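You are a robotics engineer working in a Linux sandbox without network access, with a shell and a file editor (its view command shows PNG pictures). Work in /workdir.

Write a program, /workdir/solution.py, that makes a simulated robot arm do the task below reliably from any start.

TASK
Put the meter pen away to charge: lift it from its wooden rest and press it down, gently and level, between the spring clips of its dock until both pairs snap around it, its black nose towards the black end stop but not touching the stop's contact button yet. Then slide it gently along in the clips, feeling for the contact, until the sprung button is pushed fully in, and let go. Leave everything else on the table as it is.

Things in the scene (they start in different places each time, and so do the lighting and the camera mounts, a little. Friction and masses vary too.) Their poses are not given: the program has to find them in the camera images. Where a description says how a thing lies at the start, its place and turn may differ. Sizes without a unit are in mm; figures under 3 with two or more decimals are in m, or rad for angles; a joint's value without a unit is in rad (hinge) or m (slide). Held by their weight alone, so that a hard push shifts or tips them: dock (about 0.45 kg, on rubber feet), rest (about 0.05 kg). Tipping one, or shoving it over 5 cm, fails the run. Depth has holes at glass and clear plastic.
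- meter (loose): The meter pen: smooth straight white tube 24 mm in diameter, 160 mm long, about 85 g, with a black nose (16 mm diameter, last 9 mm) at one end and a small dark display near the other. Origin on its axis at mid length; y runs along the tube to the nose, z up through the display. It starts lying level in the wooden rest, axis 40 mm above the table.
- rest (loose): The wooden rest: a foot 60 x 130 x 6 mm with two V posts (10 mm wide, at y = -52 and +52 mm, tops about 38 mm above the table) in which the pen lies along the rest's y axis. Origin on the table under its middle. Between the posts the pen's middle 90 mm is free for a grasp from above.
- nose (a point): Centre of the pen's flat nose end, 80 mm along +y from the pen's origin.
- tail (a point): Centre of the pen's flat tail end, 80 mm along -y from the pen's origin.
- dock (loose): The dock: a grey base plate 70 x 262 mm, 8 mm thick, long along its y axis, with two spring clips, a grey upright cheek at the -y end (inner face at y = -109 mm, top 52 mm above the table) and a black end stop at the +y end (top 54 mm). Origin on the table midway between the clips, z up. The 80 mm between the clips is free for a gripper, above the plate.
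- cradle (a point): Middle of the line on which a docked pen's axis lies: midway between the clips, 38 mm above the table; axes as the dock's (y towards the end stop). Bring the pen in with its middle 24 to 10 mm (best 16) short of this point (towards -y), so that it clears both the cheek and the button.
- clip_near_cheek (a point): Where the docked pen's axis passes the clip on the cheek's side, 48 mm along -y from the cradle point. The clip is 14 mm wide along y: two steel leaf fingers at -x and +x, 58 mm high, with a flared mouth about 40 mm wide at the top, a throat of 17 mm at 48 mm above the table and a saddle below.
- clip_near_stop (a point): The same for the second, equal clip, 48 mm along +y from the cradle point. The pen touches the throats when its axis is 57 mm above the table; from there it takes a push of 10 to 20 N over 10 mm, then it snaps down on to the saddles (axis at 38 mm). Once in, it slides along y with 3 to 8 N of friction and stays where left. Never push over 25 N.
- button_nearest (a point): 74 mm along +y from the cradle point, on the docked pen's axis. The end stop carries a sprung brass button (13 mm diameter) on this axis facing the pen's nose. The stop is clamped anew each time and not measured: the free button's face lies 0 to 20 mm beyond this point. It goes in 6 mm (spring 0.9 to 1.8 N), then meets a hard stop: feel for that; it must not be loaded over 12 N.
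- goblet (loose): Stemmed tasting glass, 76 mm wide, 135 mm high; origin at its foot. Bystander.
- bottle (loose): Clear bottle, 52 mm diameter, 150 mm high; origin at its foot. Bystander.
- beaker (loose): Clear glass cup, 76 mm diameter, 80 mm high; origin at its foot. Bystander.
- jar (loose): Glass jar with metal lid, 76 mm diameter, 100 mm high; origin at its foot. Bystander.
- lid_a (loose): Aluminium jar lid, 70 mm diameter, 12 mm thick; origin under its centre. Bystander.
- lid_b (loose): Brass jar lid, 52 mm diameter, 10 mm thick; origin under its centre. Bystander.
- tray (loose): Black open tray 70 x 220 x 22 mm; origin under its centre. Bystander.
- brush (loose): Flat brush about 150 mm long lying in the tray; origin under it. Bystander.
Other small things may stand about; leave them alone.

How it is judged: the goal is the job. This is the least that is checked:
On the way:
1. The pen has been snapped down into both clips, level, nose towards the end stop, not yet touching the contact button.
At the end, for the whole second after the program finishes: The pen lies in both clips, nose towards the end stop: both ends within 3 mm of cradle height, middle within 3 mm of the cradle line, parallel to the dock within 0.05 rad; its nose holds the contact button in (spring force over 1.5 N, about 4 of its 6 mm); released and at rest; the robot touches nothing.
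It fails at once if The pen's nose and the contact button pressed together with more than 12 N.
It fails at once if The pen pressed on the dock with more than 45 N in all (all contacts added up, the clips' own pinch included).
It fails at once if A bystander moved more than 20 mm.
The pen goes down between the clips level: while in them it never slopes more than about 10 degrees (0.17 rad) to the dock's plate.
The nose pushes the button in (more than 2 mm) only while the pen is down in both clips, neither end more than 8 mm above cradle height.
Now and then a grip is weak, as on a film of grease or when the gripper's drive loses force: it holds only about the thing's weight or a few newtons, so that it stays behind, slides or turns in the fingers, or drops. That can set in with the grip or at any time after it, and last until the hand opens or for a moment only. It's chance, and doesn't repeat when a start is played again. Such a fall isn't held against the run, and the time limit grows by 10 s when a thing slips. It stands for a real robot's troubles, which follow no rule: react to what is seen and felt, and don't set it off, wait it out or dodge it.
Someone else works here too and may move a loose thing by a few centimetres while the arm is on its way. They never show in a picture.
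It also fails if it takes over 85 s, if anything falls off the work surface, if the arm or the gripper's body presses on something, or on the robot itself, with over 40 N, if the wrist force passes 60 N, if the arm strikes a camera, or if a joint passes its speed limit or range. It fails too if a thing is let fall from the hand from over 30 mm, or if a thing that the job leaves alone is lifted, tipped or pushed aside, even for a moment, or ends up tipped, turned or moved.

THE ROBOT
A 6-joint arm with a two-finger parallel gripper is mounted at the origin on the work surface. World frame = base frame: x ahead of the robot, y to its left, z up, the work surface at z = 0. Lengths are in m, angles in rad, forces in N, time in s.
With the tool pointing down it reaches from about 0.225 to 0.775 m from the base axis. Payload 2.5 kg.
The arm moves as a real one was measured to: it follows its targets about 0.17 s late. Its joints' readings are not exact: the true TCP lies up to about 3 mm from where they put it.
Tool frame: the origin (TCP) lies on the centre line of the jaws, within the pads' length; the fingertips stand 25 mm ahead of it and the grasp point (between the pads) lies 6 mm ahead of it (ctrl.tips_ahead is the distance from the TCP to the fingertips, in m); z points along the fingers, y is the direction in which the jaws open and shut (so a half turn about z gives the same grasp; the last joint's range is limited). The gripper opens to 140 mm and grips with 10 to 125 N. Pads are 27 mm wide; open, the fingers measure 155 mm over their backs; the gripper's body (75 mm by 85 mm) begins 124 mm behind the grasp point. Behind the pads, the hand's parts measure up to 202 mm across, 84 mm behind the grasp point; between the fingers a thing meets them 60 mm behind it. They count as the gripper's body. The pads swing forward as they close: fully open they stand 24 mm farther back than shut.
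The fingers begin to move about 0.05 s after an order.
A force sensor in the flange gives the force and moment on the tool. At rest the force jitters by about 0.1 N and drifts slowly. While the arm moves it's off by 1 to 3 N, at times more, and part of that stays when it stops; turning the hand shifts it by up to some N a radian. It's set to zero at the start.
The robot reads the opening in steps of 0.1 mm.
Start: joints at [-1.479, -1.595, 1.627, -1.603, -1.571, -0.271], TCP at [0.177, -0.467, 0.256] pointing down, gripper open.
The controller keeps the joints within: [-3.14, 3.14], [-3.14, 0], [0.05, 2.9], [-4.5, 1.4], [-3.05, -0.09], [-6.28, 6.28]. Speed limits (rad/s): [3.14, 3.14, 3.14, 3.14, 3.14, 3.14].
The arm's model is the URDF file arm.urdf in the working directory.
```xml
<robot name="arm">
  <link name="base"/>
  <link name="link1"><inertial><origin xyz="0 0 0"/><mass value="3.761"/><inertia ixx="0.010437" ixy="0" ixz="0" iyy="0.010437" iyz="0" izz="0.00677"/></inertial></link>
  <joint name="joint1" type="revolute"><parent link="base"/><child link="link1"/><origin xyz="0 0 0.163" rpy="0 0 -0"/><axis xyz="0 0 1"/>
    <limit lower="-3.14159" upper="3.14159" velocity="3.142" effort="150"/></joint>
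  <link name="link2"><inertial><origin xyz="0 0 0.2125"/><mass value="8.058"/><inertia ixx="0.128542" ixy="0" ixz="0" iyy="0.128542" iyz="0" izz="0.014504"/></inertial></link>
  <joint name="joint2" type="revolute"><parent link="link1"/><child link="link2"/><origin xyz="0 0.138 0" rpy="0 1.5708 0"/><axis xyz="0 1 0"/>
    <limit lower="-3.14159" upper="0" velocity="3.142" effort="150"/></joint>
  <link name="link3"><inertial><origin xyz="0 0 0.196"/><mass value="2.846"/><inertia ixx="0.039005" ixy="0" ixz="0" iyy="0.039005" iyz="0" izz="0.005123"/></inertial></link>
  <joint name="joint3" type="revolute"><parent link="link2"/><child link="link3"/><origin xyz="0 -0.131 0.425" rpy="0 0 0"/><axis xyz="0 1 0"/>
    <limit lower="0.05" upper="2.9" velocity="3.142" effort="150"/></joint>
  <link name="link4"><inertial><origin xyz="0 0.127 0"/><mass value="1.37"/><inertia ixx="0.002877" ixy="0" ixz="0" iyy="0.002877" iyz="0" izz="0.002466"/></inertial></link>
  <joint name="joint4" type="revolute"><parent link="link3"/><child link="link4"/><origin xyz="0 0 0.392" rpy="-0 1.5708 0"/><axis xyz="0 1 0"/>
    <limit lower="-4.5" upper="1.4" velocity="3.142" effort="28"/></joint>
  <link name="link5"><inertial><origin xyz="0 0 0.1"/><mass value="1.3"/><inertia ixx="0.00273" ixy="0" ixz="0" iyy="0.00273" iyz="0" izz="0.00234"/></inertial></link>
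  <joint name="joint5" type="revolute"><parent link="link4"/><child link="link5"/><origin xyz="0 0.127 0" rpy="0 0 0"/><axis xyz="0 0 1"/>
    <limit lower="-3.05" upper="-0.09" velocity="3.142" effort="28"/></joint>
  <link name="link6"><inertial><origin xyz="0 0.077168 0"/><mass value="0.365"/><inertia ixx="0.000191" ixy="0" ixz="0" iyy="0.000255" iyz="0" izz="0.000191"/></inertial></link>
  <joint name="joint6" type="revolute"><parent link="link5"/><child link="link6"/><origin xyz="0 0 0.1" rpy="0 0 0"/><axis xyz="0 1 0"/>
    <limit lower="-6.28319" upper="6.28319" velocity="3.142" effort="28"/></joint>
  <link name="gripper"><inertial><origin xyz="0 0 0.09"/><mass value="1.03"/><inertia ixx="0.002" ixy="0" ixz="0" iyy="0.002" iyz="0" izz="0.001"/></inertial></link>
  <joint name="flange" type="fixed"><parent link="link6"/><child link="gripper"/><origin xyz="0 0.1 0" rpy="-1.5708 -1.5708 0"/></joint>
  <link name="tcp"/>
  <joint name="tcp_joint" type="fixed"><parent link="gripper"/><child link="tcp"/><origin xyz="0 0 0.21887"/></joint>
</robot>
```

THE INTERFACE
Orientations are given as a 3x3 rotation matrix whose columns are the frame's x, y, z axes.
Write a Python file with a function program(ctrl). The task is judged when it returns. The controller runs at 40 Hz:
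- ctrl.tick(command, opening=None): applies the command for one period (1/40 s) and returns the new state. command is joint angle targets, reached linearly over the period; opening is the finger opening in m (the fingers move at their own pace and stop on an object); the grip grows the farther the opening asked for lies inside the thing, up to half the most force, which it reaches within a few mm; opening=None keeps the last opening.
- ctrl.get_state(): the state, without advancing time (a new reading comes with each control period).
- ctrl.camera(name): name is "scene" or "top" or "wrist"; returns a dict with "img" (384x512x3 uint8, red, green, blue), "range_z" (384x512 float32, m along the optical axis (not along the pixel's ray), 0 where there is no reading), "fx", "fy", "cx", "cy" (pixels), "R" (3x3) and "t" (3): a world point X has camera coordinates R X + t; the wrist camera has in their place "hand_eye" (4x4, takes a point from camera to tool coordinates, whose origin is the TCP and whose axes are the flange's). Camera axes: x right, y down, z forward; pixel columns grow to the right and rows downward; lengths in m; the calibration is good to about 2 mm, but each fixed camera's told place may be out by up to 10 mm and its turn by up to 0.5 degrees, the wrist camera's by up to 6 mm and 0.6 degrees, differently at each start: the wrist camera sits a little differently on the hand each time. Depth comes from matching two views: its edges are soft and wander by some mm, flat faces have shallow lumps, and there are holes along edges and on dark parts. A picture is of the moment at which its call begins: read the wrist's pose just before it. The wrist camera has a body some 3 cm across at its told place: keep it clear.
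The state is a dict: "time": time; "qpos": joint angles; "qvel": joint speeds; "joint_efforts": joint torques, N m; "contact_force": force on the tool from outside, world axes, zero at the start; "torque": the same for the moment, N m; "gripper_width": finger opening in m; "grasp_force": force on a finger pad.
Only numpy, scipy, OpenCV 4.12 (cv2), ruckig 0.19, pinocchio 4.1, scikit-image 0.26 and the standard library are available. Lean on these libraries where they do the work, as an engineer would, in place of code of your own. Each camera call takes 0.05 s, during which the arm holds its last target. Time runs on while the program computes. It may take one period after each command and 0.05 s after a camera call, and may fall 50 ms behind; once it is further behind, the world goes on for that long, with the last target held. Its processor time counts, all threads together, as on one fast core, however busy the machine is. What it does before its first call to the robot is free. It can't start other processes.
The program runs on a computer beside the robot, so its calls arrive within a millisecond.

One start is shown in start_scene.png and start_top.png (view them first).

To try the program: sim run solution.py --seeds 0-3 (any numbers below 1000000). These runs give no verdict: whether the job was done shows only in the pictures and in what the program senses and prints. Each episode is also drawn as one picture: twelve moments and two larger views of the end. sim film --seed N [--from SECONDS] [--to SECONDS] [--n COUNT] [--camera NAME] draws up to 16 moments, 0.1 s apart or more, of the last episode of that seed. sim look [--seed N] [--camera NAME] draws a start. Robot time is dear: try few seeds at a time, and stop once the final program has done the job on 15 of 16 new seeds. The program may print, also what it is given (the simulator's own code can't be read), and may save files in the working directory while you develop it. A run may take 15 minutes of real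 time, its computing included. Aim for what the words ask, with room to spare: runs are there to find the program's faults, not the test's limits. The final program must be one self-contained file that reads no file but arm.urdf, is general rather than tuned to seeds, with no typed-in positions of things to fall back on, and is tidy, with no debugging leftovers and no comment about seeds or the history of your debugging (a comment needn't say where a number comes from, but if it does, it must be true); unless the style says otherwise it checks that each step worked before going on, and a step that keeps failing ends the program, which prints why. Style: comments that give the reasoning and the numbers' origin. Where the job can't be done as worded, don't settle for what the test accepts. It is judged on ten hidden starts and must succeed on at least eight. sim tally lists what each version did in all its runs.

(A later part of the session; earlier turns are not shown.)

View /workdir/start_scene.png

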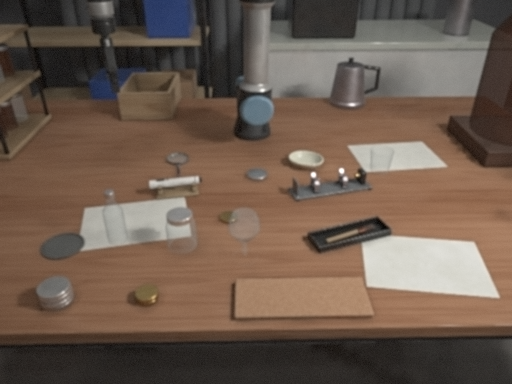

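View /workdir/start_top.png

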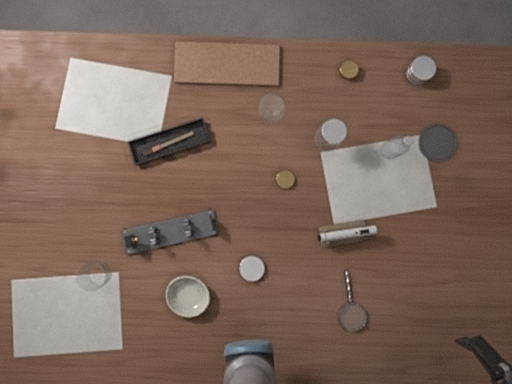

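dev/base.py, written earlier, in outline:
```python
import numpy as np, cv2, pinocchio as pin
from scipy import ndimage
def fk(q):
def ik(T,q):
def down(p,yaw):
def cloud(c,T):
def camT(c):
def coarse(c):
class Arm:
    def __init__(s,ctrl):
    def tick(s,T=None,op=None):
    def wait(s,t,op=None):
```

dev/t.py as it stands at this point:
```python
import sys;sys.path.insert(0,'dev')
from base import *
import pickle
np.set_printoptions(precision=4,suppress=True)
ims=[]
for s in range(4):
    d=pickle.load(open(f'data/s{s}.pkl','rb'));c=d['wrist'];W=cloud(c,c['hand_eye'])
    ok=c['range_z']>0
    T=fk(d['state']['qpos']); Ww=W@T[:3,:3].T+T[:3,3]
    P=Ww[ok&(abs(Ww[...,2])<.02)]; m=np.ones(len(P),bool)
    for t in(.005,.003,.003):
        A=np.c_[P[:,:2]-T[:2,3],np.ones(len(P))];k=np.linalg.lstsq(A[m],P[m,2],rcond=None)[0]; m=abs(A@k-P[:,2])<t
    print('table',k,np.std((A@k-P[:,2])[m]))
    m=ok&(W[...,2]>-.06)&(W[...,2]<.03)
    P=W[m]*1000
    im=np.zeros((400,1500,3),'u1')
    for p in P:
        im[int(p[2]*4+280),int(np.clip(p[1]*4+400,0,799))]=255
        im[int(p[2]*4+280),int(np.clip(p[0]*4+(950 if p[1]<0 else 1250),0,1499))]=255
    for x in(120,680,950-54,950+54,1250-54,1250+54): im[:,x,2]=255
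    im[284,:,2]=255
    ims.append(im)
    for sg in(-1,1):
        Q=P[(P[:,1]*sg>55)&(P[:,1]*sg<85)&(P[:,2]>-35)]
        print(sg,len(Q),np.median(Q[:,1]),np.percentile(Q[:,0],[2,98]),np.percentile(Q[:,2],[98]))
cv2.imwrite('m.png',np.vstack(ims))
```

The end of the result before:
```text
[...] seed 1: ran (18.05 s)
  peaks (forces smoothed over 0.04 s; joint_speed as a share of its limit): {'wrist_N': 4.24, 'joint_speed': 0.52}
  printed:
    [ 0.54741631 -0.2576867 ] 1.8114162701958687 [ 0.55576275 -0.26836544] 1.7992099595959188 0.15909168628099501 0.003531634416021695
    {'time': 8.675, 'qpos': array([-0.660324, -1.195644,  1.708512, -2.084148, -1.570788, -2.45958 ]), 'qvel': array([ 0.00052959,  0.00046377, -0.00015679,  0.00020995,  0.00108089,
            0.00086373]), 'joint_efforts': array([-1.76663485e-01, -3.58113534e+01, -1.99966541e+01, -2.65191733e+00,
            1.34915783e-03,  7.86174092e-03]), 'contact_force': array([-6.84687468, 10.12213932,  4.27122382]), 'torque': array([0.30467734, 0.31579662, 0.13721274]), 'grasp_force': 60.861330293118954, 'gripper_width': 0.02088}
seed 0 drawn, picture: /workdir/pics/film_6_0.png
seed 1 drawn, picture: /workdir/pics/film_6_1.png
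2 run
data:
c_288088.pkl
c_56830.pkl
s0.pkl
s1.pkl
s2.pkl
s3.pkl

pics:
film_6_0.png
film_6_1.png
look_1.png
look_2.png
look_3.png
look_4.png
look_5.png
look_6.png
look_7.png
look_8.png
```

```bash
cd /workdir; mv data/c_56830.pkl data/c0.pkl; mv data/c_288088.pkl data/c1.pkl; cat > dev/t.py <<'E'
import sys;sys.path.insert(0,'dev')
from base import *
import pickle
np.set_printoptions(precision=3,suppress=True,linewidth=200)
for s in range(2):
    d=pickle.load(open(f'data/c{s}.pkl','rb'));ims=[]
    for n in ['pen_hi','pen_lo','pen_over','grip','lifted','dock_hi','dock_lo','dock_back']:
        c=d[n];W=cloud(c,c['T']@c['HE'])
        h=cv2.applyColorMap(np.clip((W[...,2])/.12*255,0,255).astype('u1'),cv2.COLORMAP_TURBO);h[c['range_z']==0]=0
        ims.append(np.hstack([c['img'][...,::-1],h]))
    cv2.imwrite(f'm{s}.png',np.vstack([np.hstack(ims[i:i+2]) for i in range(0,8,2)]))
    for st,q in d['log'][::10]:
        print(round(st['time'],2),fk(st['qpos'])[:3,3]*1000,(fk(st['qpos'])-fk(q))[:3,3]*1000,st['contact_force'],st['torque'],round(st['gripper_width'],4),round(st['grasp_force'],1))
E
python3 dev/t.py
```

View /workdir/m0.png

View /workdir/m1.png

View /workdir/pics/film_6_0.png

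```text
0.12 [ 177.449 -467.458  256.193] [ 0.004 -0.     0.006] [ 0.059 -0.056  0.094] [ 0.003 -0.021 -0.001] 0.14 0.0
0.38 [ 177.436 -467.459  256.193] [-0.01  -0.001  0.006] [-0.036 -0.1    0.085] [-0.    -0.002  0.012] 0.14 0.0
0.68 [ 177.477 -467.439  256.194] [-0.303 -0.334  0.049] [-0.083 -0.109 -0.219] [-0.019 -0.018 -0.007] 0.1239 0.0
0.93 [ 179.69  -465.085  255.87 ] [-5.427 -5.737  0.646] [-0.497 -0.378 -0.546] [-0.026  0.05  -0.009] 0.0701 0.0
1.18 [ 192.325 -451.838  254.289] [-14.959 -15.924   1.848] [-1.558 -0.728 -0.148] [-0.06   0.084  0.01 ] 0.0699 0.0
1.43 [ 220.545 -422.378  250.824] [-24.688 -26.583   3.147] [-3.516 -0.587 -0.986] [-0.05   0.158  0.03 ] 0.0699 0.0
1.68 [ 263.257 -377.773  245.529] [-31.469 -34.301   4.065] [-6.717 -1.983 -0.046] [-0.062  0.242  0.035] 0.0699 0.0
1.93 [ 314.793 -323.7    239.09 ] [-33.62  -36.984   4.367] [-7.657 -3.568 -0.298] [-0.157  0.297  0.074] 0.0699 0.0
2.17 [ 367.21  -268.255  232.483] [-30.697 -33.862   3.973] [-10.76   -7.275  -0.188] [-0.209  0.311  0.115] 0.0699 0.0
2.42 [ 412.53  -219.907  226.792] [-23.327 -25.633   3.046] [ -9.205 -10.355  -0.749] [-0.323  0.275  0.132] 0.0699 0.0
2.67 [ 444.608 -185.443  222.698] [-13.416 -14.603   1.735] [ -7.8   -12.088  -0.493] [-0.377  0.219  0.151] 0.0699 0.0
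2.92 [ 461.051 -167.699  220.635] [-4.31  -4.616  0.593] [ -6.655 -13.491  -0.494] [-0.428  0.203  0.155] 0.0699 0.0
3.17 [ 465.32  -163.113  220.03 ] [-0.375 -0.382  0.03 ] [ -7.311 -14.135  -0.494] [-0.486  0.235  0.162] 0.0699 0.0
3.42 [ 465.676 -162.762  220.015] [-0.019 -0.031  0.015] [ -7.393 -14.209  -0.136] [-0.486  0.263  0.157] 0.0699 0.0
3.73 [ 465.764 -162.666  218.908] [-0.089 -0.709  6.8  ] [ -7.739 -14.103   0.126] [-0.485  0.249  0.146] 0.0699 0.0
3.98 [ 466.363 -160.901  199.656] [-0.245 -2.609 24.976] [ -7.181 -14.014   0.502] [-0.493  0.241  0.138] 0.0699 0.0
4.22 [ 467.221 -156.886  158.268] [-0.223 -2.661 25.106] [ -6.757 -14.613   0.108] [-0.462  0.224  0.15 ] 0.0699 0.0
4.47 [ 467.538 -153.619  127.028] [-0.172 -0.681  7.013] [ -6.977 -13.292  -0.774] [-0.455  0.237  0.144] 0.0699 0.0
4.72 [ 467.667 -152.957  120.42 ] [-0.043 -0.021  0.42 ] [ -7.234 -13.688  -0.053] [-0.468  0.249  0.151] 0.0699 0.0
5.03 [ 467.712 -152.935  120.006] [-0.004 -0.405  0.236] [ -7.454 -13.792  -0.269] [-0.494  0.248  0.169] 0.066 0.0
5.28 [ 467.824 -147.984  117.145] [ -0.138 -11.429   6.451] [ -7.266 -14.814   0.048] [-0.535  0.23   0.154] 0.05 0.0
5.53 [ 468.151 -128.562  106.133] [-0.088 -9.924  5.618] [ -7.107 -14.207   0.294] [-0.437  0.224  0.142] 0.05 0.0
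5.78 [ 468.221 -118.617  100.502] [-0.032 -0.885  0.502] [ -7.039 -13.944   0.027] [-0.451  0.233  0.144] 0.05 0.0
6.03 [ 468.249 -117.779  100.03 ] [-0.004 -0.047  0.03 ] [ -6.876 -13.959  -0.106] [-0.476  0.232  0.163] 0.05 0.0
6.33 [ 468.314 -117.767   99.09 ] [ 0.061 -0.035  4.576] [ -7.135 -14.036   0.428] [-0.476  0.227  0.153] 0.05 0.0
6.58 [ 468.385 -117.802   87.332] [ 0.132 -0.07  13.832] [ -7.276 -13.872   0.377] [-0.466  0.222  0.144] 0.05 0.0
6.83 [ 468.327 -117.77    65.084] [ 0.074 -0.038 12.597] [ -6.423 -14.007  -0.073] [-0.489  0.229  0.145] 0.05 0.0
7.08 [ 468.237 -117.735   49.952] [-0.016 -0.003  2.952] [ -7.076 -13.772   0.013] [-0.469  0.231  0.15 ] 0.05 0.0
7.33 [ 468.238 -117.727   47.169] [-0.016  0.005  0.169] [ -6.651 -13.883  -0.089] [-0.487  0.228  0.135] 0.05 0.0
7.62 [ 468.257 -117.74    47.014] [ 0.003 -0.008  0.014] [ -6.741 -13.929  -0.383] [-0.481  0.228  0.155] 0.0488 0.0
7.88 [ 468.257 -117.734   47.   ] [ 0.003 -0.001 -0.   ] [ -6.613 -13.8    -0.358] [-0.487  0.218  0.15 ] 0.0351 0.0
8.12 [ 468.339 -117.782   47.117] [ 0.086 -0.049  0.117] [ -7.733 -13.232   3.84 ] [-0.281  0.549  0.158] 0.0223 30.8
8.38 [ 468.417 -117.814   47.271] [ 0.164 -0.082  0.271] [ -7.772 -13.241   4.558] [-0.28   0.585  0.156] 0.0209 60.8
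8.62 [ 468.414 -117.806   47.264] [ 0.161 -0.074  0.264] [ -7.817 -13.362   4.879] [-0.27   0.578  0.156] 0.0209 60.8
8.93 [ 468.265 -117.734   47.545] [ 0.011 -0.002 -3.683] [ -6.861 -14.028  -1.012] [-0.466  0.224  0.161] 0.0209 60.9
9.18 [ 468.112 -117.656   59.36 ] [ -0.141   0.076 -17.342] [ -7.033 -13.977  -1.468] [-0.466  0.22   0.142] 0.0209 61.0
9.43 [ 468.378 -117.796   88.751] [  0.125  -0.063 -19.345] [ -7.303 -13.864  -0.541] [-0.476  0.228  0.164] 0.0209 61.0
9.68 [ 468.421 -117.823  113.466] [ 0.167 -0.091 -6.45 ] [ -6.901 -14.703  -0.275] [-0.468  0.255  0.145] 0.0209 61.0
9.93 [ 468.246 -117.717  119.504] [-0.007  0.016 -0.496] [ -6.794 -14.141  -0.789] [-0.479  0.24   0.169] 0.0209 61.0
10.22 [ 468.212 -117.703  119.922] [-0.063  0.001 -0.087] [ -7.121 -14.016  -0.822] [-0.468  0.242  0.169] 0.0209 61.0
10.47 [ 469.005 -116.591  120.264] [-3.1   -3.87  -1.333] [ -7.01  -14.002  -1.196] [-0.51   0.266  0.15 ] 0.0209 61.0
10.72 [ 476.891 -106.468  123.513] [-10.414 -13.523  -4.384] [ -7.366 -14.676  -1.006] [-0.526  0.263  0.156] 0.0209 61.0
10.97 [496.638 -81.113 131.692] [-17.566 -23.164  -7.354] [ -7.508 -14.763  -1.145] [-0.509  0.277  0.172] 0.0209 61.0
11.22 [526.301 -42.916 143.987] [-21.102 -28.161  -8.821] [ -7.497 -13.64   -0.984] [-0.483  0.268  0.152] 0.0209 61.0
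11.47 [559.325  -0.075 157.686] [-19.639 -26.381  -8.204] [ -7.341 -13.458  -2.562] [-0.427  0.225  0.157] 0.0209 61.0
11.72 [587.808  37.266 169.481] [-13.773 -18.466  -5.783] [ -7.538 -13.566  -0.363] [-0.407  0.203  0.151] 0.0209 61.0
11.97 [605.751  61.032 176.898] [-6.014 -7.951 -2.588] [ -7.701 -13.516  -1.212] [-0.399  0.215  0.162] 0.0209 61.0
12.22 [612.158  69.575 179.545] [-0.847 -1.02  -0.455] [ -8.069 -12.759  -1.02 ] [-0.422  0.24   0.144] 0.0209 61.0
12.47 [612.916  70.536 179.882] [-0.089 -0.059 -0.118] [ -8.376 -12.892  -0.784] [-0.443  0.262  0.15 ] 0.0209 61.0
12.78 [612.967  70.607 179.808] [-0.038  0.012  1.671] [ -8.127 -12.78   -0.93 ] [-0.42   0.254  0.143] 0.0209 61.0
13.03 [613.103  70.593 171.94 ] [ 0.098 -0.002 14.161] [ -7.94  -13.696  -0.286] [-0.444  0.262  0.16 ] 0.0209 61.0
13.28 [613.131  70.579 145.867] [ 0.126 -0.016 19.405] [ -8.094 -13.08   -1.397] [-0.457  0.237  0.16 ] 0.0209 61.0
13.53 [612.928  70.604 119.287] [-0.077  0.009  8.687] [ -8.143 -12.538  -1.323] [-0.422  0.262  0.127] 0.0209 61.0
13.78 [612.896  70.603 110.587] [-0.109  0.008  0.587] [ -7.68  -13.     -0.933] [-0.432  0.25   0.144] 0.0209 61.0
14.03 [612.946  70.602 109.947] [-0.059  0.007 -0.053] [ -8.024 -12.761  -0.684] [-0.441  0.266  0.149] 0.0209 61.0
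14.32 [613.249  71.308 108.932] [-1.065 -3.082  4.285] [ -7.993 -13.15   -0.694] [-0.467  0.272  0.142] 0.0209 61.0
14.57 [615.533  77.933  99.578] [-1.808 -5.232  7.307] [ -7.82  -13.314  -0.707] [-0.44   0.26   0.151] 0.0209 61.0
14.82 [617.474  83.945  91.042] [-0.422 -0.83   1.042] [ -7.976 -13.02   -0.893] [-0.43   0.269  0.141] 0.0209 61.0
15.07 [617.801  84.739  89.957] [-0.095 -0.036 -0.043] [ -7.986 -13.287  -0.749] [-0.46   0.271  0.137] 0.0209 61.0
15.38 [617.747  84.534  90.026] [ 0.709  2.249 -1.594] [ -7.948 -13.258  -1.011] [-0.423  0.245  0.136] 0.0209 61.0
15.62 [614.761  76.084  95.503] [ 4.527 13.52  -8.955] [ -6.78  -12.176  -1.527] [-0.384  0.221  0.134] 0.0209 61.0
15.88 [606.702  52.162 111.132] [  5.812  16.686 -10.96 ] [ -7.59  -12.74   -1.275] [-0.424  0.244  0.146] 0.0209 61.0
16.12 [599.151  30.075 125.562] [ 2.372  6.516 -4.287] [ -7.951 -13.271  -1.11 ] [-0.497  0.282  0.159] 0.0209 61.0
16.38 [596.862  23.797 129.633] [ 0.163  0.469 -0.367] [ -8.453 -13.23   -1.079] [-0.451  0.293  0.14 ] 0.0209 61.0
0.12 [ 177.446 -467.467  256.193] [-0.005 -0.003 -0.001] [0.061 0.236 0.001] [-0.007 -0.001  0.013] 0.14 0.0
0.38 [ 177.448 -467.465  256.188] [-0.004 -0.001 -0.006] [-0.087  0.001 -0.079] [ 0.003  0.001 -0.005] 0.14 0.0
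0.68 [ 177.48  -467.458  256.194] [-0.411 -0.192  0.042] [-0.085 -0.038 -0.38 ] [-0.02   0.005 -0.005] 0.1239 0.0
0.93 [ 180.402 -466.146  255.89 ] [-7.149 -3.231  0.66 ] [-0.609  0.529 -0.229] [-0.026  0.052 -0.011] 0.0701 0.0
1.18 [ 196.984 -458.766  254.313] [-19.752  -8.996   1.866] [-0.675  0.721 -0.647] [-0.025  0.051 -0.003] 0.0699 0.0
1.43 [ 233.929 -442.406  250.822] [-32.769 -15.14    3.14 ] [ 2.471  2.52  -0.417] [-0.017  0.05   0.034] 0.0699 0.0
1.68 [ 289.805 -417.591  245.533] [-42.054 -19.674   4.066] [0.812 4.837 0.287] [0.027 0.02  0.078] 0.0699 0.0
1.93 [ 357.402 -387.393  239.183] [-45.14  -21.312   4.457] [2.299 7.29  0.476] [ 0.035 -0.005  0.144] 0.0699 0.0
2.17 [ 426.49  -356.241  232.642] [-41.212 -19.509   4.13 ] [ 0.904 10.603 -0.31 ] [ 0.053 -0.023  0.154] 0.0699 0.0
2.42 [ 486.48  -328.915  226.877] [-31.185 -14.687   3.13 ] [-2.889  9.633 -0.014] [ 0.072 -0.038  0.159] 0.0699 0.0
2.67 [ 529.017 -309.383  222.726] [-17.832  -8.3     1.762] [-3.97   9.942  0.54 ] [ 0.076 -0.06   0.132] 0.0699 0.0
2.92 [ 550.824 -299.305  220.598] [-5.685 -2.573  0.556] [-5.795  9.414  0.034] [ 0.062 -0.048  0.115] 0.0699 0.0
3.17 [ 556.463 -296.73   220.012] [-0.486 -0.196  0.012] [-5.79   9.284  0.044] [0.053 0.005 0.099] 0.0699 0.0
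3.42 [ 556.92  -296.551  220.   ] [-0.029 -0.016 -0.   ] [-6.145  9.477  0.11 ] [0.06  0.039 0.111] 0.0699 0.0
3.73 [ 556.97  -296.473  218.94 ] [ 0.21  -0.705  6.832] [-5.755  9.584  0.057] [0.053 0.026 0.106] 0.0699 0.0
3.98 [ 556.689 -294.734  199.721] [ 0.821 -2.601 25.042] [-6.612  9.349 -0.039] [0.061 0.022 0.098] 0.0699 0.0
4.22 [ 555.718 -290.735  158.282] [ 0.839 -2.634 25.12 ] [-5.465  9.055 -0.376] [0.047 0.012 0.104] 0.0699 0.0
4.47 [ 554.697 -287.482  126.908] [ 0.131 -0.658  6.893] [-5.977  9.087 -0.348] [0.039 0.02  0.107] 0.0699 0.0
4.72 [ 554.539 -286.852  120.402] [-0.026 -0.029  0.402] [-5.943  9.346  0.146] [0.048 0.018 0.108] 0.0699 0.0
5.03 [ 554.569 -286.829  120.009] [ 0.011 -0.309  0.24 ] [-5.883  9.271  0.393] [0.036 0.025 0.112] 0.066 0.0
5.28 [ 554.508 -283.164  117.166] [ 0.228 -8.556  6.472] [-5.459  8.692  0.362] [-0.015  0.026  0.113] 0.05 0.0
5.53 [ 554.183 -268.646  106.123] [ 0.217 -7.398  5.609] [-5.457  9.381  0.373] [0.084 0.024 0.1  ] 0.05 0.0
5.78 [ 553.965 -261.212  100.506] [ 0.014 -0.639  0.506] [-5.964  9.286  0.235] [0.058 0.023 0.105] 0.05 0.0
6.03 [ 553.951 -260.607  100.028] [-0.    -0.034  0.028] [-6.221  9.023 -0.009] [0.048 0.024 0.115] 0.05 0.0
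6.33 [ 553.99  -260.609   99.084] [ 0.038 -0.036  4.571] [-6.257  9.366  0.263] [0.046 0.028 0.102] 0.05 0.0
6.58 [ 554.064 -260.668   87.406] [ 0.113 -0.095 13.906] [-6.121  9.658  0.673] [0.046 0.011 0.092] 0.05 0.0
6.83 [ 553.996 -260.615   65.082] [ 0.045 -0.042 12.596] [-6.192  9.674 -0.375] [0.041 0.025 0.115] 0.05 0.0
7.08 [ 553.897 -260.542   49.866] [-0.055  0.031  2.866] [-6.077  9.137  0.079] [0.055 0.028 0.109] 0.05 0.0
7.33 [ 553.918 -260.559   47.151] [-0.033  0.014  0.151] [-6.08   9.127  0.321] [0.053 0.029 0.121] 0.05 0.0
7.62 [ 553.96  -260.568   47.009] [0.009 0.005 0.009] [-6.064  9.356  0.285] [0.052 0.019 0.111] 0.0488 0.0
7.88 [ 553.952 -260.571   47.004] [0.001 0.002 0.004] [-6.055  9.138  0.358] [0.056 0.021 0.111] 0.0351 0.0
8.12 [ 554.003 -260.587   47.131] [ 0.051 -0.014  0.131] [-6.667  9.93   3.257] [0.272 0.288 0.12 ] 0.0223 31.1
8.38 [ 554.055 -260.633   47.284] [ 0.104 -0.059  0.284] [-6.956 10.155  4.207] [0.312 0.331 0.115] 0.0209 60.9
8.62 [ 554.06  -260.637   47.28 ] [ 0.108 -0.063  0.28 ] [-6.631  9.881  4.276] [0.314 0.343 0.126] 0.0209 60.9
8.93 [ 553.941 -260.558   47.541] [-0.01   0.015 -3.687] [-6.151  9.344 -0.938] [0.059 0.012 0.115] 0.0209 60.9
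9.18 [ 553.813 -260.468   59.298] [ -0.139   0.106 -17.403] [-5.514  9.453 -1.685] [0.034 0.021 0.12 ] 0.0209 61.0
9.43 [ 554.023 -260.627   88.733] [  0.072  -0.053 -19.362] [-5.987  9.295 -1.224] [0.045 0.025 0.105] 0.0209 61.0
9.68 [ 554.078 -260.665  113.489] [ 0.127 -0.091 -6.426] [-5.356  9.474 -0.943] [0.054 0.038 0.109] 0.0209 61.0
9.93 [ 553.936 -260.564  119.504] [-0.015  0.01  -0.496] [-6.287  9.303 -1.208] [0.057 0.031 0.123] 0.0209 61.0
10.22 [ 553.902 -260.527  119.883] [-0.034 -0.01  -0.126] [-5.93   9.096 -1.362] [0.057 0.016 0.113] 0.0209 61.0
10.47 [ 553.306 -258.415  120.203] [ 1.959 -7.671 -1.393] [-5.251  8.907 -1.132] [-0.025 -0.001  0.11 ] 0.0209 61.0
10.72 [ 548.053 -238.405  123.443] [  6.979 -26.445  -4.454] [-5.508  8.101 -1.39 ] [-0.07  -0.006  0.086] 0.0209 61.0
10.97 [ 535.145 -188.136  131.767] [ 12.251 -44.81   -7.28 ] [-5.176  8.237 -0.193] [-0.047 -0.009  0.106] 0.0209 60.9
11.22 [ 515.687 -112.528  144.195] [ 15.232 -53.914  -8.613] [-6.023  9.283 -0.83 ] [0.021 0.017 0.105] 0.0209 60.9
11.47 [493.596 -28.323 157.814] [ 14.472 -50.24   -8.076] [-5.6    8.653 -1.824] [0.086 0.017 0.096] 0.0209 60.9
11.72 [474.018  44.377 169.538] [ 10.18  -35.25   -5.726] [-6.411  8.74  -0.723] [0.159 0.053 0.097] 0.0209 60.9
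11.97 [461.302  90.303 176.978] [  4.348 -15.313  -2.508] [-6.306  8.646 -0.491] [0.167 0.052 0.109] 0.0209 60.9
12.22 [456.658 106.777 179.638] [ 0.542 -2.    -0.362] [-6.641  9.553 -0.315] [0.111 0.044 0.089] 0.0209 60.9
12.47 [456.085 108.675 179.897] [-0.032 -0.102 -0.103] [-6.37   8.737 -0.494] [0.058 0.034 0.096] 0.0209 60.9
12.78 [456.074 108.776 179.816] [-0.042 -0.001  1.679] [-6.465  8.902 -0.343] [0.06  0.036 0.105] 0.0209 60.9
13.03 [456.224 108.777 171.916] [ 0.107 -0.001 14.137] [-6.698  9.213  0.256] [0.059 0.034 0.105] 0.0209 60.9
13.28 [456.277 108.778 145.863] [ 0.16   0.    19.401] [-5.728  9.49  -0.673] [0.067 0.021 0.097] 0.0209 60.9
13.53 [456.046 108.781 119.327] [-0.07   0.004  8.728] [-5.973  8.917 -1.89 ] [0.058 0.023 0.092] 0.0209 60.9
13.78 [455.994 108.784 110.637] [-0.122  0.007  0.637] [-5.907  9.309 -1.297] [0.05  0.038 0.101] 0.0209 60.9
14.03 [456.041 108.788 109.961] [-0.075  0.011 -0.039] [-6.032  9.14  -1.221] [0.059 0.019 0.11 ] 0.0209 60.9
14.32 [455.87  109.505 108.941] [ 1.031 -3.077  4.293] [-6.408  8.978 -0.452] [0.022 0.018 0.094] 0.0209 60.9
14.57 [453.631 116.153  99.566] [ 1.747 -5.23   7.295] [-6.259  9.375 -0.817] [0.052 0.026 0.087] 0.0209 60.9
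14.82 [451.495 122.151  91.091] [ 0.153 -0.846  1.091] [-6.087  8.978 -0.738] [0.074 0.038 0.101] 0.0209 60.9
15.07 [451.279 122.965  89.988] [-0.063 -0.032 -0.012] [-6.229  9.025 -0.789] [0.047 0.018 0.116] 0.0209 60.9
15.38 [451.324 122.756  90.056] [-0.856  2.255 -1.565] [-6.257  8.714 -0.838] [0.081 0.046 0.068] 0.0209 60.9
15.62 [454.173 114.275  95.579] [-4.648 13.552 -8.88 ] [-6.922  9.652 -1.536] [0.125 0.036 0.103] 0.0209 60.9
15.88 [462.41   90.383 111.116] [ -5.533  16.824 -10.977] [-6.566  8.85  -1.093] [0.029 0.009 0.121] 0.0209 60.9
16.12 [469.848  68.229 125.501] [-2.107  6.619 -4.348] [-6.236  8.485 -1.151] [-0.014 -0.007  0.098] 0.0209 60.9
16.38 [471.841  61.869 129.606] [-0.192  0.491 -0.394] [-6.308  8.747 -0.766] [0.042 0.031 0.107] 0.0209 60.9
```

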